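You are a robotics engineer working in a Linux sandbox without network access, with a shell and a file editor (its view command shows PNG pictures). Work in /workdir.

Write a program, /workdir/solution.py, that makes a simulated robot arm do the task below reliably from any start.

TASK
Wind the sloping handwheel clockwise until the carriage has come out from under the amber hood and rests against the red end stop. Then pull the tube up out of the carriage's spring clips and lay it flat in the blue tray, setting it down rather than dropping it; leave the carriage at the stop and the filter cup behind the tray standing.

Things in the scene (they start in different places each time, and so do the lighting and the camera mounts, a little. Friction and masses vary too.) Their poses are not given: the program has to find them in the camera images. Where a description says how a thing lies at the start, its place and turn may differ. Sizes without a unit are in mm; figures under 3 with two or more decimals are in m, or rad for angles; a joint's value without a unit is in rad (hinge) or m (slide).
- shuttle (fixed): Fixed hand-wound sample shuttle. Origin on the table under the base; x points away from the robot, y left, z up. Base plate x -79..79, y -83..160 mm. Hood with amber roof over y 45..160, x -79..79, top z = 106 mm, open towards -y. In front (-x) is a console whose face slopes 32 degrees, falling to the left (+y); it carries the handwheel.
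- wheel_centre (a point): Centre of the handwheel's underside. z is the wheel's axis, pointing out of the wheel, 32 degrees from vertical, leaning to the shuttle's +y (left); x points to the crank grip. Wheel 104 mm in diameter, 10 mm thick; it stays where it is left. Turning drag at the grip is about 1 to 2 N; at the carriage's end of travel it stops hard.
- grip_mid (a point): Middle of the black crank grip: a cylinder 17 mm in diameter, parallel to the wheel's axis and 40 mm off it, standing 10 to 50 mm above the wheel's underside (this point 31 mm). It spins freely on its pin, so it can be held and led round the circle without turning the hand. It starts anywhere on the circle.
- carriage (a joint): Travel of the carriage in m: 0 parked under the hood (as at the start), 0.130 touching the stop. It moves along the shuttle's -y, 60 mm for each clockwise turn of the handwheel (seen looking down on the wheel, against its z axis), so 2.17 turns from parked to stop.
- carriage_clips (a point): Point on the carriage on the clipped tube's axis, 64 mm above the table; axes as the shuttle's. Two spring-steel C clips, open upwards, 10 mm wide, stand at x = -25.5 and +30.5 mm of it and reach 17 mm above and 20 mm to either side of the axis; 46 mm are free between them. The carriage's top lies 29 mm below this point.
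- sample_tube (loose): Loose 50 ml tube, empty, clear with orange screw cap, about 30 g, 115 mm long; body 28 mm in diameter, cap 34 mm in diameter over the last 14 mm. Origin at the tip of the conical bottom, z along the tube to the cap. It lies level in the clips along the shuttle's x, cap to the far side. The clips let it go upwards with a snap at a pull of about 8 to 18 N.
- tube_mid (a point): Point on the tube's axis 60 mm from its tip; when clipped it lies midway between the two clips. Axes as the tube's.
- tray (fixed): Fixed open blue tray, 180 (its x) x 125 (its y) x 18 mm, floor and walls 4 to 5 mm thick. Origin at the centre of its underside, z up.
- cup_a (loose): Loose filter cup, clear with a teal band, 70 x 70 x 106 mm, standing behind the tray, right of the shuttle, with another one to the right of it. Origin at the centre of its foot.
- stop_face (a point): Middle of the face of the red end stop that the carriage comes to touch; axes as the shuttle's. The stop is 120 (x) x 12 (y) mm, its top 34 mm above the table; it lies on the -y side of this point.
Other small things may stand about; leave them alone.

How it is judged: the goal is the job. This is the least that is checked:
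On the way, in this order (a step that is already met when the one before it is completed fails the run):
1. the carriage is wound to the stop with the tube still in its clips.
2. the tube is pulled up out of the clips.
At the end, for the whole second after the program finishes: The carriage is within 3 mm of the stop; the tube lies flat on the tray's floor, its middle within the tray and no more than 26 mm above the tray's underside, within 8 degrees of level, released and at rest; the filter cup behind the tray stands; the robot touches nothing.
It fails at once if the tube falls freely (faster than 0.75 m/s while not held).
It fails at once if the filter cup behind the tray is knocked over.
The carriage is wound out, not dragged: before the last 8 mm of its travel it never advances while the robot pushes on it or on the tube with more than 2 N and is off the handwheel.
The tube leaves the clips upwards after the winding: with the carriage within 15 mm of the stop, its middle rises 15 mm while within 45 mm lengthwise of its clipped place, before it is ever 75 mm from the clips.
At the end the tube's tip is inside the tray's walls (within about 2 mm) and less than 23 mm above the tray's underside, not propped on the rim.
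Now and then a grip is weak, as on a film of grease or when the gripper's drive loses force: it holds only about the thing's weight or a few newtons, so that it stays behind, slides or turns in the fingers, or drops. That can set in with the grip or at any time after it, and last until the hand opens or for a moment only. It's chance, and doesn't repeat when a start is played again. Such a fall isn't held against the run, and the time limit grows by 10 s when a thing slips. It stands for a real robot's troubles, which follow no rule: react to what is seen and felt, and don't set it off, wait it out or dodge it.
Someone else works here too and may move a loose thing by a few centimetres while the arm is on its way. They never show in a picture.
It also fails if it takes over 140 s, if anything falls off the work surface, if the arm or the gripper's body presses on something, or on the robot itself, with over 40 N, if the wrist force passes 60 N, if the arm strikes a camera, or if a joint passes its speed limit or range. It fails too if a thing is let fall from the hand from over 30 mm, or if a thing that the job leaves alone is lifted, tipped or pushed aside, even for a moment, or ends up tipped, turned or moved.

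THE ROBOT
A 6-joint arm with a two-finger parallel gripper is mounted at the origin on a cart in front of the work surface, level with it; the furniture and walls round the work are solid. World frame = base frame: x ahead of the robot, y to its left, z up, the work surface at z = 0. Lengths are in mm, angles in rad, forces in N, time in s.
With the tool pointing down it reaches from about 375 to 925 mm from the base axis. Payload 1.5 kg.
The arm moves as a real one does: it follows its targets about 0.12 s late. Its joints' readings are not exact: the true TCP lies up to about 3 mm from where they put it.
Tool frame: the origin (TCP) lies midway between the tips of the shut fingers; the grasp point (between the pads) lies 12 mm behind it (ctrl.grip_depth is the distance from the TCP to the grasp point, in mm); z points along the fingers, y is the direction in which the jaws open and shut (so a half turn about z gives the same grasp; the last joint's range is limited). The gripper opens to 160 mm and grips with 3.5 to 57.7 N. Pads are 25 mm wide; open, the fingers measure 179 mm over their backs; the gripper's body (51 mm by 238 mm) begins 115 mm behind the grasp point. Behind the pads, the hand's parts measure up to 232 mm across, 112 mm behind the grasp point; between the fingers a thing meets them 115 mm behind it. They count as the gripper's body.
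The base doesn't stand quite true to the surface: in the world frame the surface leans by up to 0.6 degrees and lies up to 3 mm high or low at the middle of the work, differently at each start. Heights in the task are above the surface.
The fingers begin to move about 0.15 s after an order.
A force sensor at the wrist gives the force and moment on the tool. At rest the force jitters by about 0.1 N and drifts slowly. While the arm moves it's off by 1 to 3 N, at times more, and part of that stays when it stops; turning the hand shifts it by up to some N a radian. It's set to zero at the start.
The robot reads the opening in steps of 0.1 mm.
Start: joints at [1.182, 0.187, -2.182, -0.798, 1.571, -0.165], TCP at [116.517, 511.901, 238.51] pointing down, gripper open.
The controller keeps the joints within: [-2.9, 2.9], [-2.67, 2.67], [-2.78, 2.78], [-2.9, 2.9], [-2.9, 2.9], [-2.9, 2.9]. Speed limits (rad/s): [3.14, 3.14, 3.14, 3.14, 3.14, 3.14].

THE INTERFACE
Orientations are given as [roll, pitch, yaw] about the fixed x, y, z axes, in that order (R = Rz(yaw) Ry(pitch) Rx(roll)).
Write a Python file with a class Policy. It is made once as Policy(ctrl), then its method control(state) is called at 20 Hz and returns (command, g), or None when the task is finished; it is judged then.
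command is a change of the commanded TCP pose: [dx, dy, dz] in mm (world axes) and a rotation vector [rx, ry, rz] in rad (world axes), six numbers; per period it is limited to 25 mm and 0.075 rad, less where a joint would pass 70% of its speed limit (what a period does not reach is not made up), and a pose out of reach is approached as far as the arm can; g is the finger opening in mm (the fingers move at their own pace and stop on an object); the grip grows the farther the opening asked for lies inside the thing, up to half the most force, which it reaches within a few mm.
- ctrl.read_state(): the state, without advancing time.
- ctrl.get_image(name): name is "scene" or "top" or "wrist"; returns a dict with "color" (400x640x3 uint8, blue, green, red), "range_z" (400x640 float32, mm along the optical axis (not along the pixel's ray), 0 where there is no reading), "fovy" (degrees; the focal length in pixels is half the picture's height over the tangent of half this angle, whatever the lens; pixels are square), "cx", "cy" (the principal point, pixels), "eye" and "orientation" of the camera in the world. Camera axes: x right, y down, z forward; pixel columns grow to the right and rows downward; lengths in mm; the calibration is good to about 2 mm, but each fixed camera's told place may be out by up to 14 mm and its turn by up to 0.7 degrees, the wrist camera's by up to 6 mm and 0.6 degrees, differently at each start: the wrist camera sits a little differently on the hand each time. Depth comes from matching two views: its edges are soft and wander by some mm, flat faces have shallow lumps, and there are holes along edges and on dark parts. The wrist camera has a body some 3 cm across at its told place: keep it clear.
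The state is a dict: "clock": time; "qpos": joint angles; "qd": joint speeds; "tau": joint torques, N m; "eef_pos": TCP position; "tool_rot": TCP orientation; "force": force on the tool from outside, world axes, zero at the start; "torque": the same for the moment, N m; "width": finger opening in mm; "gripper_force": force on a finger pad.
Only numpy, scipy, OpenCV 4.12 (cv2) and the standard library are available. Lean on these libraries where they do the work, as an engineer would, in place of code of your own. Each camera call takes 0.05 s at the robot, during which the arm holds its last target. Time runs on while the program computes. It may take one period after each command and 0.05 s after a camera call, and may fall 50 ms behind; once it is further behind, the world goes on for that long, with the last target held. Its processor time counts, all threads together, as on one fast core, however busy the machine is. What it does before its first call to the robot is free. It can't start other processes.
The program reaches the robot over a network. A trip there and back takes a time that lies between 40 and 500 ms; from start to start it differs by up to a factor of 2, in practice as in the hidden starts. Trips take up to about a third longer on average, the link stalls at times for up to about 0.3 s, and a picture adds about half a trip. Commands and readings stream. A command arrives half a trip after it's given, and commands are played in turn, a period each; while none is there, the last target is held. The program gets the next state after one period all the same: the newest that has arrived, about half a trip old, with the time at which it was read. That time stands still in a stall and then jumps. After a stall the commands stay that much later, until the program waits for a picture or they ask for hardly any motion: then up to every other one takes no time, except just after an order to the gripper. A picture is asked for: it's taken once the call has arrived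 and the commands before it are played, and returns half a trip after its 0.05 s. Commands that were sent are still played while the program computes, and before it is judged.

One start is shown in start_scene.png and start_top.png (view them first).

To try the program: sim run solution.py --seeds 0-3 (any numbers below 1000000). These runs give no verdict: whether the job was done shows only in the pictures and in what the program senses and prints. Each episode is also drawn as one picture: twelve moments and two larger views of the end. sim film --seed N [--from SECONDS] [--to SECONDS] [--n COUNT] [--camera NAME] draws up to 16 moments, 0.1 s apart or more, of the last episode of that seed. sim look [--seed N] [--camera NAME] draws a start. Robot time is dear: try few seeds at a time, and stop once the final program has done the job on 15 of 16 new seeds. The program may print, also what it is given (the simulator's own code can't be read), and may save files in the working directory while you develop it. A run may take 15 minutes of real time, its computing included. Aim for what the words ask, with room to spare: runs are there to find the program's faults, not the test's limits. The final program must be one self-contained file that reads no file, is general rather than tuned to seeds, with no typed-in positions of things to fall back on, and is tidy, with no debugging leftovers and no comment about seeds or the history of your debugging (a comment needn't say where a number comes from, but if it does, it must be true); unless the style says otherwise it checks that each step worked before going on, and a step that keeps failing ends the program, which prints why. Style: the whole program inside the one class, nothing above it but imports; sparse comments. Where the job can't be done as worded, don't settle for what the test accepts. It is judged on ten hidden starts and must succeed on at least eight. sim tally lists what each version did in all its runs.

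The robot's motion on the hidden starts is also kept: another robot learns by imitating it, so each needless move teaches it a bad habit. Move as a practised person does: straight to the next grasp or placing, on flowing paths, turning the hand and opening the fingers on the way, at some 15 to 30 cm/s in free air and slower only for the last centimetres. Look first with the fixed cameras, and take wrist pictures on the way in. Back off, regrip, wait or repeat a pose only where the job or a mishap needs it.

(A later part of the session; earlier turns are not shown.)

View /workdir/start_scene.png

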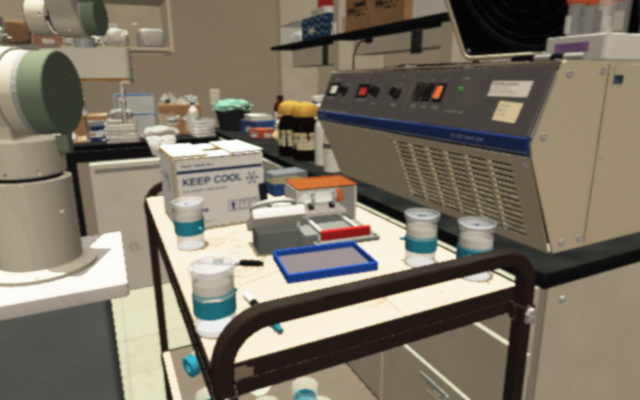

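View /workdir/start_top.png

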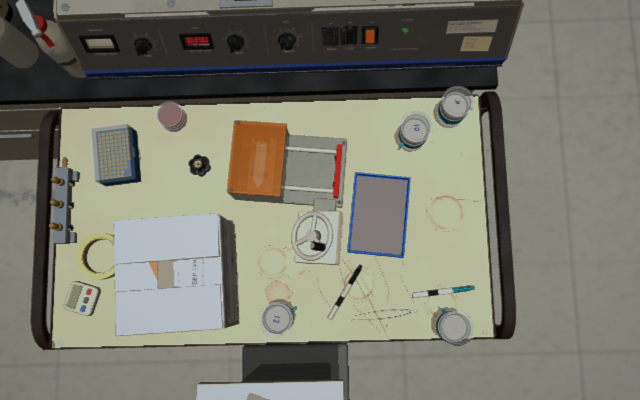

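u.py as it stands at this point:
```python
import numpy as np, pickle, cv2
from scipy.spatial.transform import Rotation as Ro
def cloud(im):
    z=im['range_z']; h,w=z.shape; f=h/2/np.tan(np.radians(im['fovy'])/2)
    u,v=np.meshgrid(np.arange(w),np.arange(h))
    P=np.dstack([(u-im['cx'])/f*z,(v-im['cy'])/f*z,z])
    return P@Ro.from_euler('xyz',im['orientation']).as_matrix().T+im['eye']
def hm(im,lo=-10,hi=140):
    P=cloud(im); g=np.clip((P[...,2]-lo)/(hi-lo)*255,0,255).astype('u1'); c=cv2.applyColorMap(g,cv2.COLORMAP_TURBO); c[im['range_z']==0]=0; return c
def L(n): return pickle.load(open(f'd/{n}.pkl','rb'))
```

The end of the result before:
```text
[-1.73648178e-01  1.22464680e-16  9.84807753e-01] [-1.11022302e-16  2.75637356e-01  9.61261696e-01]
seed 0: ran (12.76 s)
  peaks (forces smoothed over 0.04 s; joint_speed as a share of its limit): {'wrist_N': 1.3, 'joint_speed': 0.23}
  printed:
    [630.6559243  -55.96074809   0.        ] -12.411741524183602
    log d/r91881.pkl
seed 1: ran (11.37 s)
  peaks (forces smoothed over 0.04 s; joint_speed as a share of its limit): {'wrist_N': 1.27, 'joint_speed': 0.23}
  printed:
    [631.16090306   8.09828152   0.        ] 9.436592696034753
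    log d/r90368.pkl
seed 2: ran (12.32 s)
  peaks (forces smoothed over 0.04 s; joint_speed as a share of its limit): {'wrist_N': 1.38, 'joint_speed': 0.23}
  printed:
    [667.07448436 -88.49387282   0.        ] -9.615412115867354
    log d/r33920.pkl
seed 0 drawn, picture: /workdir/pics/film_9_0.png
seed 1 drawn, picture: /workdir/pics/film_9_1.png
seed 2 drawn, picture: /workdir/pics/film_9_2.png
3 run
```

```bash
cd /workdir; cat > g.py <<'E'
from u import *
N=['r91881','r90368','r33920']
rows=[]
for n in N:
    g=L(n); rows.append(np.hstack([g['ims'][2][1]['color'],hm(g['ims'][2][1]),g['ims'][4][1]['color']]))
cv2.imwrite('a.png',np.vstack(rows))
g=L(N[0]); np.set_printoptions(suppress=True,linewidth=200,precision=2)
for n,im,k,st in g['ims']: print(n,k,im['eye'],st['clock'],st['eef_pos'])
for i,(st,p,r,o,t,_) in enumerate(g['steps']):
    if i%3==0: print(i,round(st['clock'],2),p,st['eef_pos']-p,(Ro.from_euler('xyz',st['tool_rot'])*Ro.from_rotvec(r).inv()).as_rotvec()*57.3,st['force'],round(st['width'],1),st['qpos'])
E
python3 g.py
```

View /workdir/a.png

View /workdir/pics/film_9_2.png

```text
top 0 [ 349.36 -140.8  1400.85] 0.5083 [115.89 510.43 237.31]
wrist 0 [151.86 577.2  435.6 ] 1.2333 [115.89 510.43 237.31]
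wrist 59 [540.27  92.3  373.92] 4.9333 [494.85 -24.07 201.97]
wrist 74 [540.34  91.62 373.16] 6.45 [494.56 -24.35 201.23]
wrist 125 [ 641.17 -107.63  358.47] 9.75 [610.28 -80.88 150.95]
wrist 140 [ 640.22 -107.63  359.66] 11.2417 [610.2  -80.52 151.24]
0 0.0 [115.95 510.34 237.28] [-0.07  0.04 -0.01] [ 0. -0. -0.] [0. 0. 0.] 160.0 [ 1.18  0.19 -2.18 -0.79  1.57 -0.17]
3 1.38 [121.53 506.9  237.74] [-5.64  3.52 -0.43] [ 0.15 -0.03 -0.  ] [-0.1  -0.12 -0.01] 160.0 [ 1.18  0.19 -2.18 -0.79  1.57 -0.17]
6 1.53 [141.58 493.92 239.36] [-25.69  16.5   -2.05] [ 0.69 -0.15 -0.02] [-0.04 -0.03  0.01] 160.0 [ 1.18  0.19 -2.18 -0.79  1.57 -0.17]
9 1.67 [173.02 471.49 241.79] [-57.13  38.93  -4.48] [ 1.57 -0.34 -0.04] [ 0.09 -0.05 -0.05] 160.0 [ 1.18  0.19 -2.18 -0.79  1.57 -0.17]
12 1.83 [205.46 445.59 244.09] [-89.58  64.83  -6.77] [ 2.5  -0.55 -0.07] [-0.04 -0.09 -0.2 ] 160.0 [ 1.18  0.19 -2.18 -0.79  1.57 -0.17]
15 1.98 [236.51 418.   246.02] [-116.4    91.39   -7.16] [ 3.57 -0.77  0.05] [-0.97  0.79 -0.05] 138.0 [ 1.17  0.18 -2.18 -0.79  1.57 -0.18]
18 2.14 [266.16 388.9  247.53] [-128.11  108.99   -7.23] [ 4.05 -0.89  0.04] [-1.86  1.4  -0.21] 106.2 [ 1.13  0.17 -2.19 -0.77  1.57 -0.22]
21 2.28 [294.43 358.43 248.57] [-128.29  120.1    -5.92] [ 4.24 -0.99 -0.04] [0.2  1.25 0.14] 77.4 [ 1.07  0.14 -2.2  -0.75  1.56 -0.28]
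24 2.42 [321.3  326.71 249.07] [-124.   128.    -3.8] [ 4.35 -1.05 -0.13] [-0.1   0.37 -0.56] 53.1 [ 0.99  0.12 -2.21 -0.72  1.56 -0.35]
27 2.59 [346.77 293.84 248.96] [-114.52  130.55   -1.32] [ 4.26 -1.04 -0.15] [-0.7   0.16 -0.18] 50.1 [ 0.91  0.09 -2.22 -0.69  1.55 -0.44]
30 2.73 [370.81 259.93 248.17] [-110.31  137.24    1.06] [ 4.32 -1.06 -0.16] [ 0.43  0.72 -1.14] 50.1 [ 0.83  0.07 -2.23 -0.67  1.53 -0.52]
33 2.88 [393.37 225.04 246.58] [-105.89  143.67    3.8 ] [ 4.38 -1.07 -0.16] [ 0.24 -0.09 -0.29] 49.9 [ 0.75  0.06 -2.23 -0.65  1.52 -0.59]
36 3.03 [414.38 189.25 244.07] [-98.2  146.32   7.04] [ 4.34 -1.07 -0.15] [ 0.39 -0.21  0.75] 49.9 [ 0.67  0.05 -2.23 -0.63  1.5  -0.68]
39 3.18 [433.72 152.63 240.47] [-91.8  150.35  10.71] [ 4.34 -1.07 -0.15] [-0.21 -0.24 -0.6 ] 49.9 [ 0.59  0.04 -2.24 -0.62  1.48 -0.76]
42 3.33 [451.24 115.25 235.57] [-85.01 154.04  15.13] [ 4.35 -1.09 -0.16] [ 0.27 -0.16 -0.81] 49.9 [ 0.51  0.04 -2.24 -0.62  1.47 -0.84]
45 3.48 [466.67  77.2  229.05] [-77.97 157.29  20.43] [ 4.34 -1.05 -0.16] [-0.12  0.85 -0.62] 49.9 [ 0.43  0.04 -2.24 -0.62  1.45 -0.92]
48 3.63 [479.62  38.63 220.51] [-69.49 160.37  26.76] [ 4.35 -1.06 -0.16] [-0.64  0.05 -1.32] 49.9 [ 0.35  0.06 -2.24 -0.63  1.42 -0.99]
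51 3.78 [488.94   2.52 210.2 ] [-59.04 160.12  33.73] [ 4.29 -1.05 -0.15] [ 0.03 -0.13  0.32] 49.9 [ 0.27  0.07 -2.24 -0.66  1.4  -1.07]
54 3.93 [493.05 -19.73 202.4 ] [-45.12 145.21  36.96] [ 3.9  -0.97 -0.14] [-0.59  0.59 -0.98] 49.9 [ 0.2   0.1  -2.24 -0.69  1.38 -1.14]
57 4.08 [493.92 -25.79 200.03] [-29.94 113.43  33.22] [ 3.11 -0.8  -0.12] [ 0.3  -0.63 -0.11] 49.9 [ 0.13  0.13 -2.25 -0.73  1.36 -1.22]
60 4.97 [493.93 -25.87 200.  ] [0.9  1.73 1.9 ] [ 0.33 -0.2   0.03] [-0.2  -0.02 -0.67] 49.9 [-0.07  0.25 -2.27 -0.91  1.3  -1.42]
63 5.13 [493.93 -25.87 200.  ] [0.72 1.69 1.5 ] [ 0.32 -0.15  0.03] [-0.39 -0.11 -0.51] 49.9 [-0.07  0.25 -2.27 -0.92  1.3  -1.42]
66 5.29 [493.93 -25.87 200.  ] [0.68 1.68 1.32] [ 0.32 -0.13  0.04] [-0.3  -0.06 -0.27] 49.9 [-0.07  0.25 -2.27 -0.92  1.3  -1.42]
69 5.43 [493.93 -25.87 200.  ] [0.66 1.67 1.26] [ 0.32 -0.13  0.04] [-0.24  0.09 -0.5 ] 49.9 [-0.07  0.25 -2.27 -0.92  1.3  -1.42]
72 5.59 [493.93 -25.87 200.  ] [0.65 1.67 1.24] [ 0.31 -0.13  0.04] [-0.46 -0.   -0.48] 49.9 [-0.07  0.25 -2.27 -0.92  1.3  -1.42]
75 6.49 [494.12 -25.98 200.04] [0.44 1.62 1.19] [ 0.29 -0.09  0.15] [-0.09  0.05 -0.44] 49.9 [-0.07  0.25 -2.27 -0.92  1.3  -1.42]
78 6.63 [496.81 -27.47 200.61] [-2.25  3.11  0.62] [-0.03  0.4   1.96] [-0.25  0.15 -0.26] 49.9 [-0.07  0.25 -2.27 -0.92  1.3  -1.42]
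81 6.78 [503.75 -31.32 201.93] [-9.19  6.95 -0.69] [-0.85  1.67  6.61] [-0.26  0.17 -0.25] 49.9 [-0.07  0.25 -2.27 -0.92  1.3  -1.42]
84 6.94 [513.27 -36.54 203.32] [-18.71  12.17  -2.09] [-1.98  3.39 12.95] [-0.22  0.1  -0.39] 49.9 [-0.07  0.25 -2.27 -0.92  1.3  -1.42]
87 7.1 [523.06 -41.85 204.2 ] [-28.5   17.36  -2.99] [-3.12  5.13 19.3 ] [-0.19  0.51 -0.15] 52.3 [-0.08  0.25 -2.27 -0.92  1.3  -1.42]
90 7.22 [532.9  -47.12 204.43] [-37.36  22.03  -3.37] [-4.05  6.61 24.65] [-0.4   0.55 -0.65] 59.4 [-0.08  0.26 -2.27 -0.91  1.3  -1.41]
93 7.39 [542.77 -52.33 203.89] [-40.27  23.62  -1.15] [-4.48  7.13 26.84] [-0.4   0.51  0.39] 60.0 [-0.09  0.26 -2.25 -0.91  1.32 -1.34]
96 7.55 [552.61 -57.41 202.41] [-40.43  23.15   1.86] [-4.57  7.14 27.  ] [ 0.46  0.33 -0.36] 60.0 [-0.12  0.27 -2.23 -0.9   1.35 -1.25]
99 7.67 [562.31 -62.3  199.83] [-42.01  23.43   5.25] [-4.8   7.44 28.1 ] [-0.42  0.04 -0.38] 60.0 [-0.13  0.28 -2.21 -0.9   1.37 -1.18]
102 7.84 [571.73 -66.89 195.98] [-41.21  22.17   8.97] [-4.66  7.36 27.39] [ 0.53  0.09 -0.07] 60.0 [-0.16  0.3  -2.19 -0.9   1.4  -1.07]
105 7.99 [580.64 -71.07 190.71] [-40.19  21.05  13.9 ] [-4.71  7.34 27.39] [-0.22 -0.66 -0.3 ] 60.0 [-0.18  0.31 -2.17 -0.91  1.42 -0.98]
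108 8.13 [588.79 -74.68 184.  ] [-39.06  19.78  19.38] [-4.82  7.44 27.74] [ 0.32 -0.57 -0.27] 60.0 [-0.19  0.33 -2.16 -0.93  1.44 -0.89]
111 8.29 [595.96 -77.62 175.96] [-35.93  17.44  24.96] [-4.8   7.34 27.37] [ 1.09 -0.53 -0.22] 60.0 [-0.21  0.35 -2.14 -0.95  1.47 -0.79]
114 8.45 [601.99 -79.84 166.84] [-31.92  14.68  30.25] [-4.78  7.24 27.  ] [ 0.31 -0.52  0.38] 60.0 [-0.23  0.37 -2.14 -0.99  1.49 -0.68]
117 8.58 [606.59 -81.28 157.62] [-28.44  12.26  35.04] [-4.87  7.32 27.26] [ 0.89 -0.63 -0.49] 60.0 [-0.24  0.4  -2.13 -1.03  1.51 -0.59]
120 8.73 [608.96 -81.9  151.68] [-22.     8.94  34.89] [-4.44  6.55 24.51] [ 1.56 -0.61  0.29] 60.0 [-0.25  0.43 -2.13 -1.08  1.53 -0.49]
123 8.89 [609.55 -82.03 150.02] [-14.02   5.52  28.93] [-3.49  4.88 18.69] [ 0.66 -1.47  0.19] 60.0 [-0.26  0.46 -2.14 -1.14  1.54 -0.38]
126 9.8 [609.56 -82.04 150.  ] [0.73 1.13 1.1 ] [-0.15 -0.3  -0.04] [ 0.85 -1.58  0.21] 60.0 [-0.28  0.57 -2.17 -1.35  1.58 -0.06]
129 9.92 [609.56 -82.04 150.  ] [0.71 1.21 1.24] [-0.14 -0.31 -0.03] [ 0.89 -1.62  0.37] 60.0 [-0.28  0.57 -2.17 -1.35  1.58 -0.06]
132 10.09 [609.56 -82.04 150.  ] [0.64 1.25 1.25] [-0.14 -0.31 -0.03] [ 0.79 -1.7   0.47] 60.0 [-0.28  0.57 -2.17 -1.35  1.58 -0.06]
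135 10.24 [609.56 -82.04 150.  ] [0.62 1.27 1.24] [-0.13 -0.31 -0.03] [ 0.91 -1.71  0.51] 60.0 [-0.28  0.57 -2.17 -1.35  1.58 -0.06]
138 10.39 [609.56 -82.04 150.  ] [0.62 1.28 1.24] [-0.13 -0.31 -0.03] [ 0.89 -1.61  0.13] 60.0 [-0.28  0.57 -2.17 -1.35  1.58 -0.06]
```

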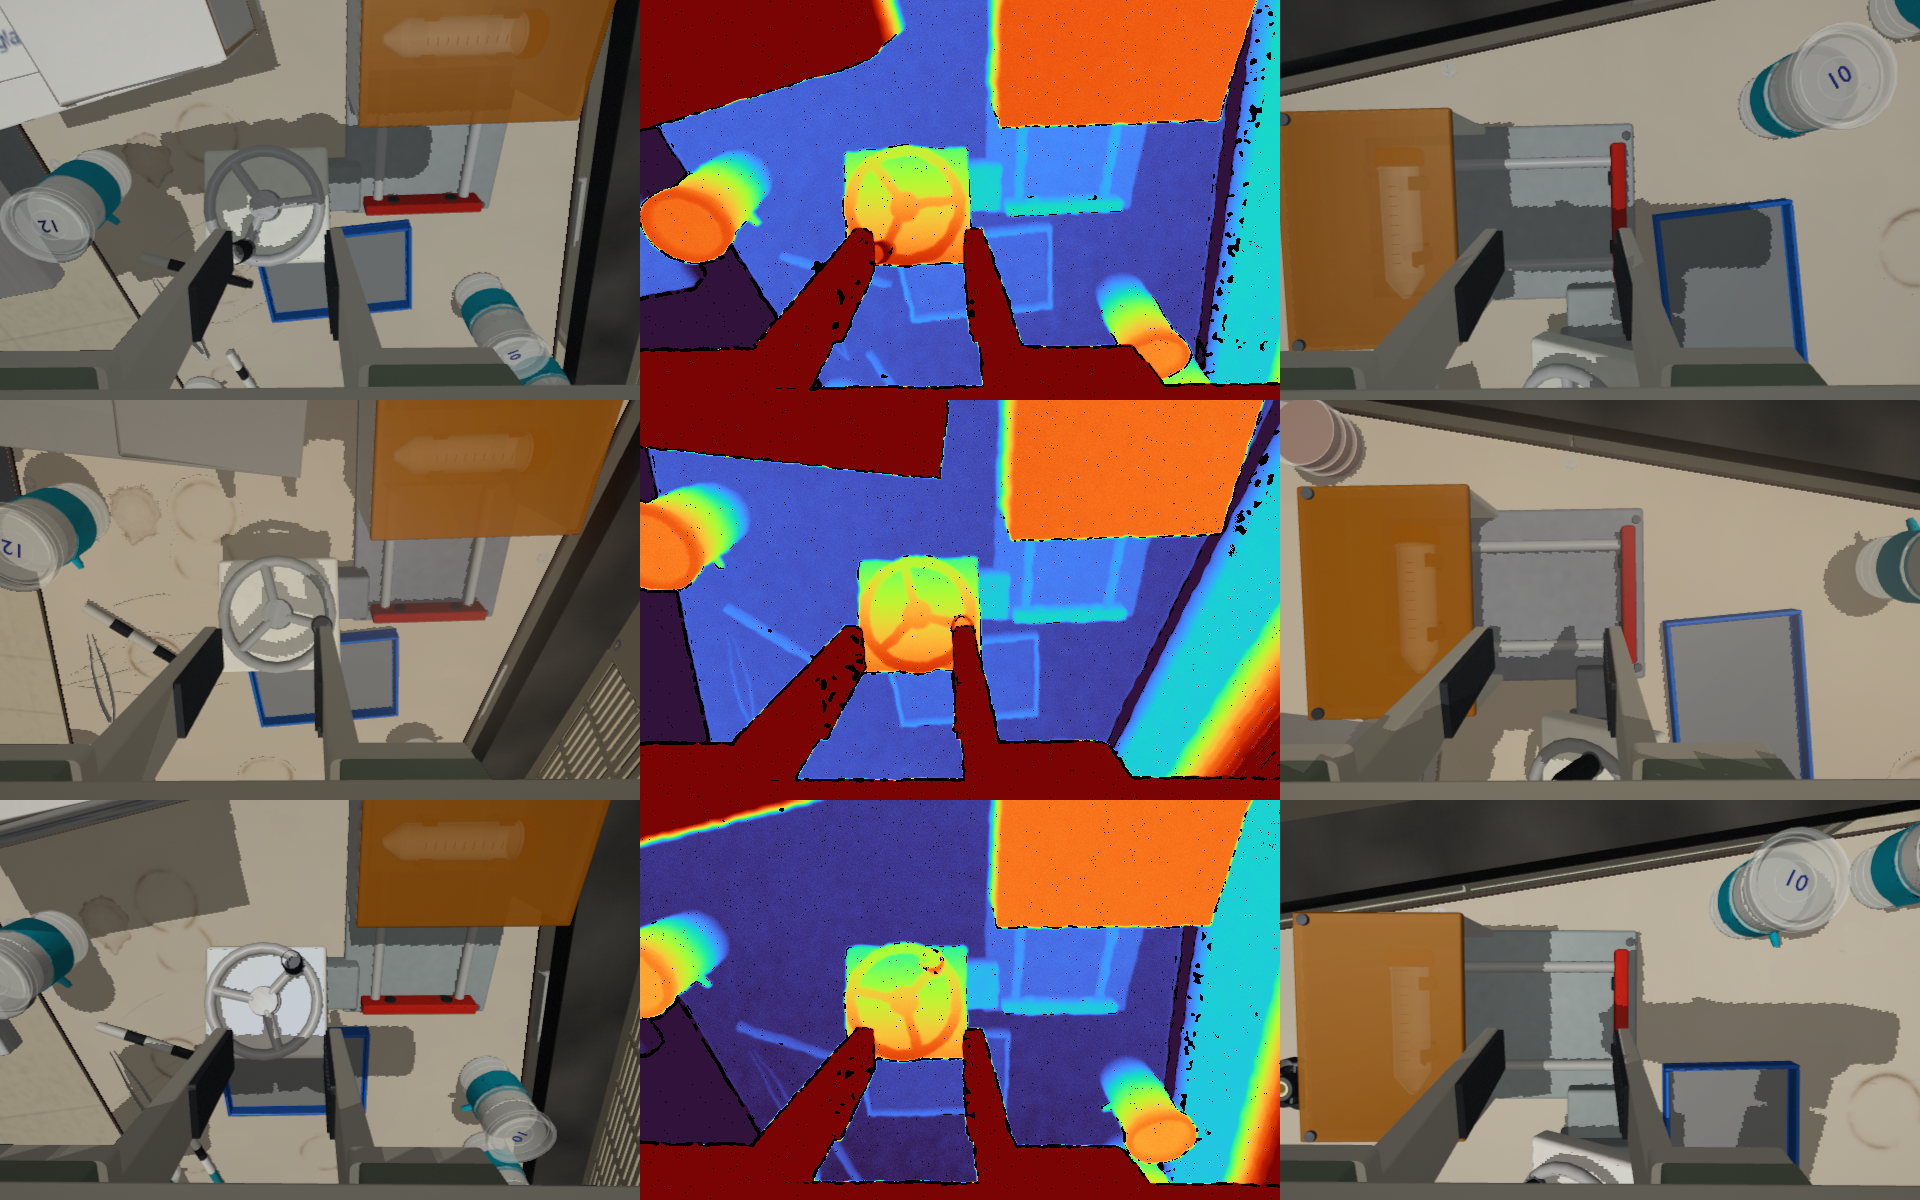

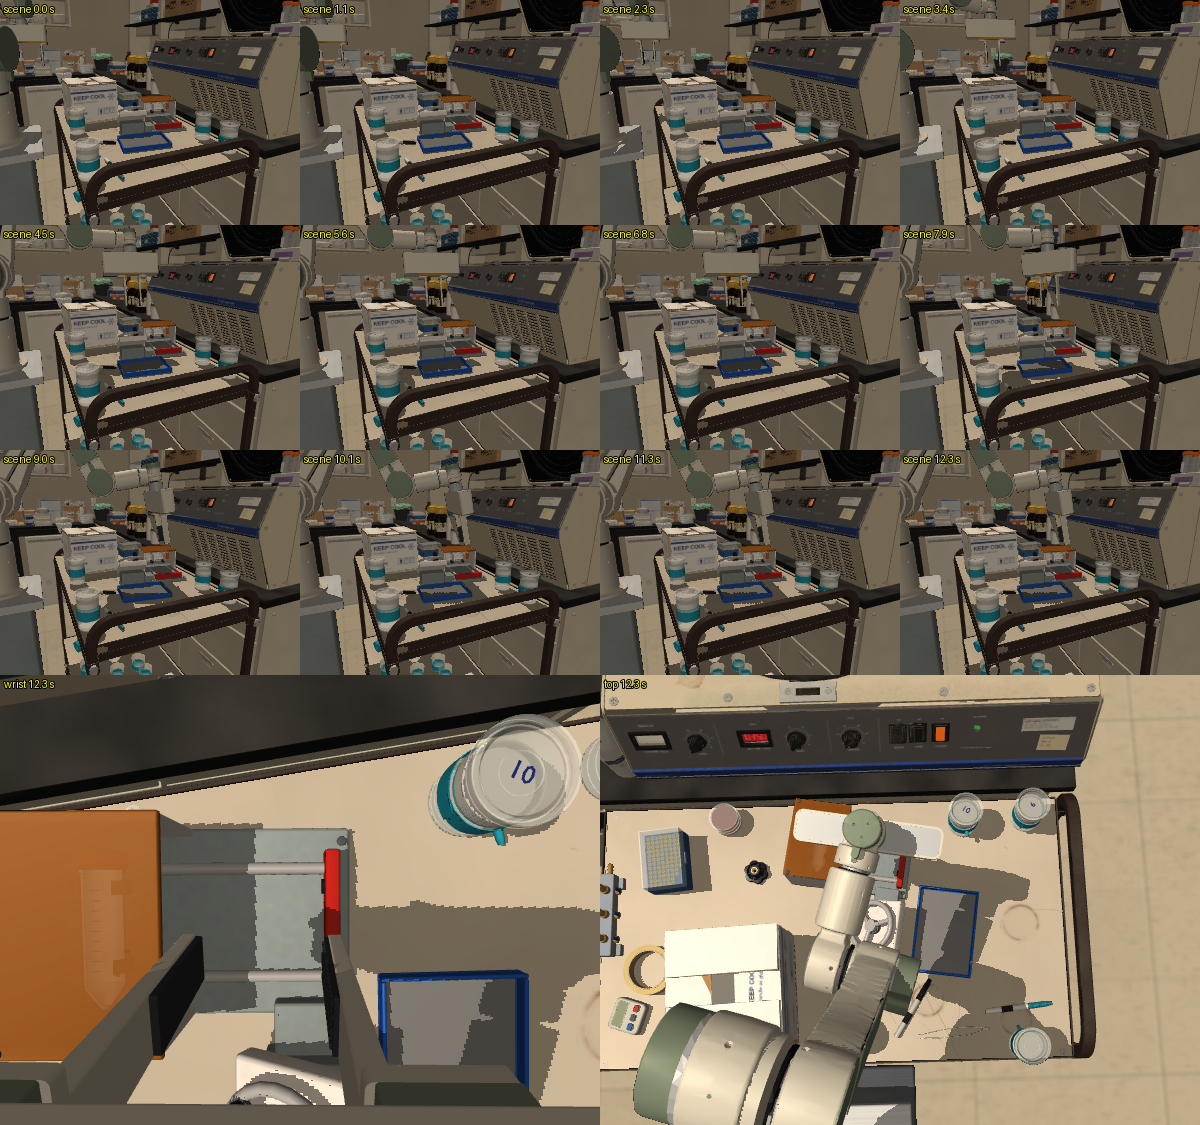

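```bash
cd /workdir; cat > g.py <<'E'
from u import *
from scipy.optimize import least_squares
np.set_printoptions(suppress=True,linewidth=200,precision=2)
N=['r91881','r90368','r33920']
def box(p,lo,hi):
    q=np.maximum(np.array(lo)-p,p-np.array(hi)); return np.linalg.norm(np.maximum(q,0),axis=1)+np.minimum(q.max(1),0)
ims=[]
for n in N:
    g=L(n)
    print(n,g['steps'][0][0]['eef_pos'])
    for i in (59,62,66,72,-14,-10,-1):
        st,p,r,o,t,_=g['steps'][i]; print('  ',i,st['eef_pos']-p,st['eef_pos']-p+g['steps'][0][0]['eef_pos']-[116.517,511.901,238.51],(Ro.from_euler('xyz',st['tool_rot'])*Ro.from_rotvec(r).inv()).as_rotvec()*57.3)
    for k in (2,3,4,5):
        _,im,_,st=g['ims'][k]; R=Ro.from_euler('xyz',st['tool_rot']); print('   cam',R.inv().apply(im['eye']-st['eef_pos']))
    for k in (2,3):
        im=g['ims'][k][1]; P=cloud(im); hsv=cv2.cvtColor(im['color'],cv2.COLOR_BGR2HSV); ok=im['range_z']>230
        red=ok&((hsv[...,0]<6)|(hsv[...,0]>172))&(hsv[...,1]>150); p=P[red]; print('red',np.median(p,0))
    # ortho view in the shuttle frame
    o,yaw={'r91881':([630.6,-56,0],-12.4),'r90368':([631.2,8.1,0],9.4),'r33920':([667,-88.5,0],-9.6)}[n]
    Q=Ro.from_euler('z',yaw,degrees=True).inv().apply(P[ok]-o)
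    def sc(a,b,c,x0,x1,y0,y1,s=4):
        I=np.full((int((y1-y0)*s),int((x1-x0)*s),3),255,'u1')
        for g in range(-300,300,10):
            cc=(150,150,150) if g%50==0 else (225,225,225)
            cv2.line(I,(int((g-x0)*s),0),(int((g-x0)*s),9999),cc);cv2.line(I,(0,int((y1-g)*s)),(9999,int((y1-g)*s)),cc)
        u=((a-x0)*s).astype(int);v=((y1-b)*s).astype(int);k=(u>=0)&(v>=0)&(u<I.shape[1]-1)&(v<I.shape[0]-1)
        for du in(0,1):
            for dv in(0,1): I[v[k]+dv,u[k]+du]=c[k]
        return I
    m=(Q[:,0]<-70)&(Q[:,0]>-220); col=im['color'][ok]
    ims.append(np.hstack([sc(Q[m,1],Q[m,2],col[m]//2,-120,60,-10,160),sc(Q[:,0],Q[:,1],hm(im)[ok],-210,100,-110,60)]))
cv2.imwrite('a.png',np.vstack(ims))
cv2.imwrite('b.png',np.hstack([cv2.resize(np.vstack([f(L(n)['ims'][2][1])[130:290,190:350] for f in (lambda i:i['color'],lambda i:hm(i,50,150))]),None,fx=4,fy=4,interpolation=cv2.INTER_NEAREST) for n in N]))
E
python3 g.py
```

View /workdir/a.png

View /workdir/b.png

```text
r91881 [115.88 510.39 237.27]
   59 [-20.5   87.94  28.16] [-21.14  86.43  26.92] [ 2.49 -0.68 -0.1 ]
   62 [0.76 1.73 1.61] [0.13 0.21 0.37] [ 0.33 -0.16  0.04]
   66 [0.68 1.68 1.32] [0.04 0.17 0.09] [ 0.32 -0.13  0.04]
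   72 [0.65 1.67 1.24] [0.01 0.15 0.01] [ 0.31 -0.13  0.04]
   -14 [0.74 1.17 1.18] [ 0.1  -0.35 -0.06] [-0.15 -0.31 -0.04]
   -10 [0.65 1.25 1.25] [ 0.02 -0.26  0.01] [-0.14 -0.31 -0.03]
   -1 [0.61 1.29 1.24] [-0.02 -0.23  0.  ] [-0.13 -0.31 -0.03]
   cam [  72.52   19.8  -198.8 ]
   cam [  72.09   19.99 -198.76]
   cam [  72.47   19.76 -197.71]
   cam [  71.96   20.24 -198.71]
red [ 607.57 -123.95   34.74]
red [ 608.3  -123.98   34.98]
r90368 [115.61 509.89 234.47]
   59 [1.24 2.22 4.53] [0.33 0.21 0.49] [ 0.68 -0.04  0.04]
   62 [1.11 2.16 4.5 ] [0.2  0.15 0.45] [ 0.66 -0.05  0.04]
   66 [1.   2.09 4.3 ] [0.1  0.08 0.26] [ 0.65 -0.03  0.04]
   72 [0.92 2.08 4.07] [0.02 0.07 0.03] [ 0.65 -0.01  0.04]
   -14 [0.96 1.96 3.73] [ 0.06 -0.04 -0.31] [-0.02 -0.62 -0.02]
   -10 [0.95 2.01 4.02] [ 0.04 -0.   -0.02] [-0.02 -0.64 -0.02]
   -1 [0.91 1.94 4.04] [ 0.   -0.07 -0.  ] [-0.01 -0.65 -0.03]
   cam [  72.77   20.43 -198.63]
   cam [  71.95   20.05 -198.72]
   cam [  72.15   19.75 -197.71]
   cam [  71.95   20.05 -198.72]
red [649.07 -75.64  34.52]
red [649.01 -75.54  34.6 ]
r33920 [114.31 506.52 233.73]
   59 [-35.16 121.78  34.52] [-37.37 116.4   29.75] [ 3.41 -0.61 -0.58]
   62 [-20.54  86.75  28.34] [-22.74  81.37  23.57] [ 2.64 -0.46 -0.4 ]
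   66 [2.41 5.73 5.32] [0.2  0.35 0.54] [ 0.76 -0.31  0.07]
   72 [2.26 5.72 4.83] [0.05 0.34 0.05] [ 0.77 -0.27  0.07]
   -14 [2.25 5.04 4.6 ] [ 0.04 -0.34 -0.17] [-0.28 -0.74 -0.04]
   -10 [2.21 5.13 4.77] [ 0.   -0.25 -0.01] [-0.27 -0.75 -0.04]
   -1 [2.18 5.18 4.78] [-0.03 -0.2   0.  ] [-0.26 -0.76 -0.04]
   cam [  72.58   19.78 -198.69]
   cam [  71.96   20.05 -198.72]
   cam [  72.29   19.79 -197.78]
   cam [  71.95   20.05 -198.72]
red [ 648.8  -158.56   29.21]
red [ 647.87 -158.06   29.11]
```

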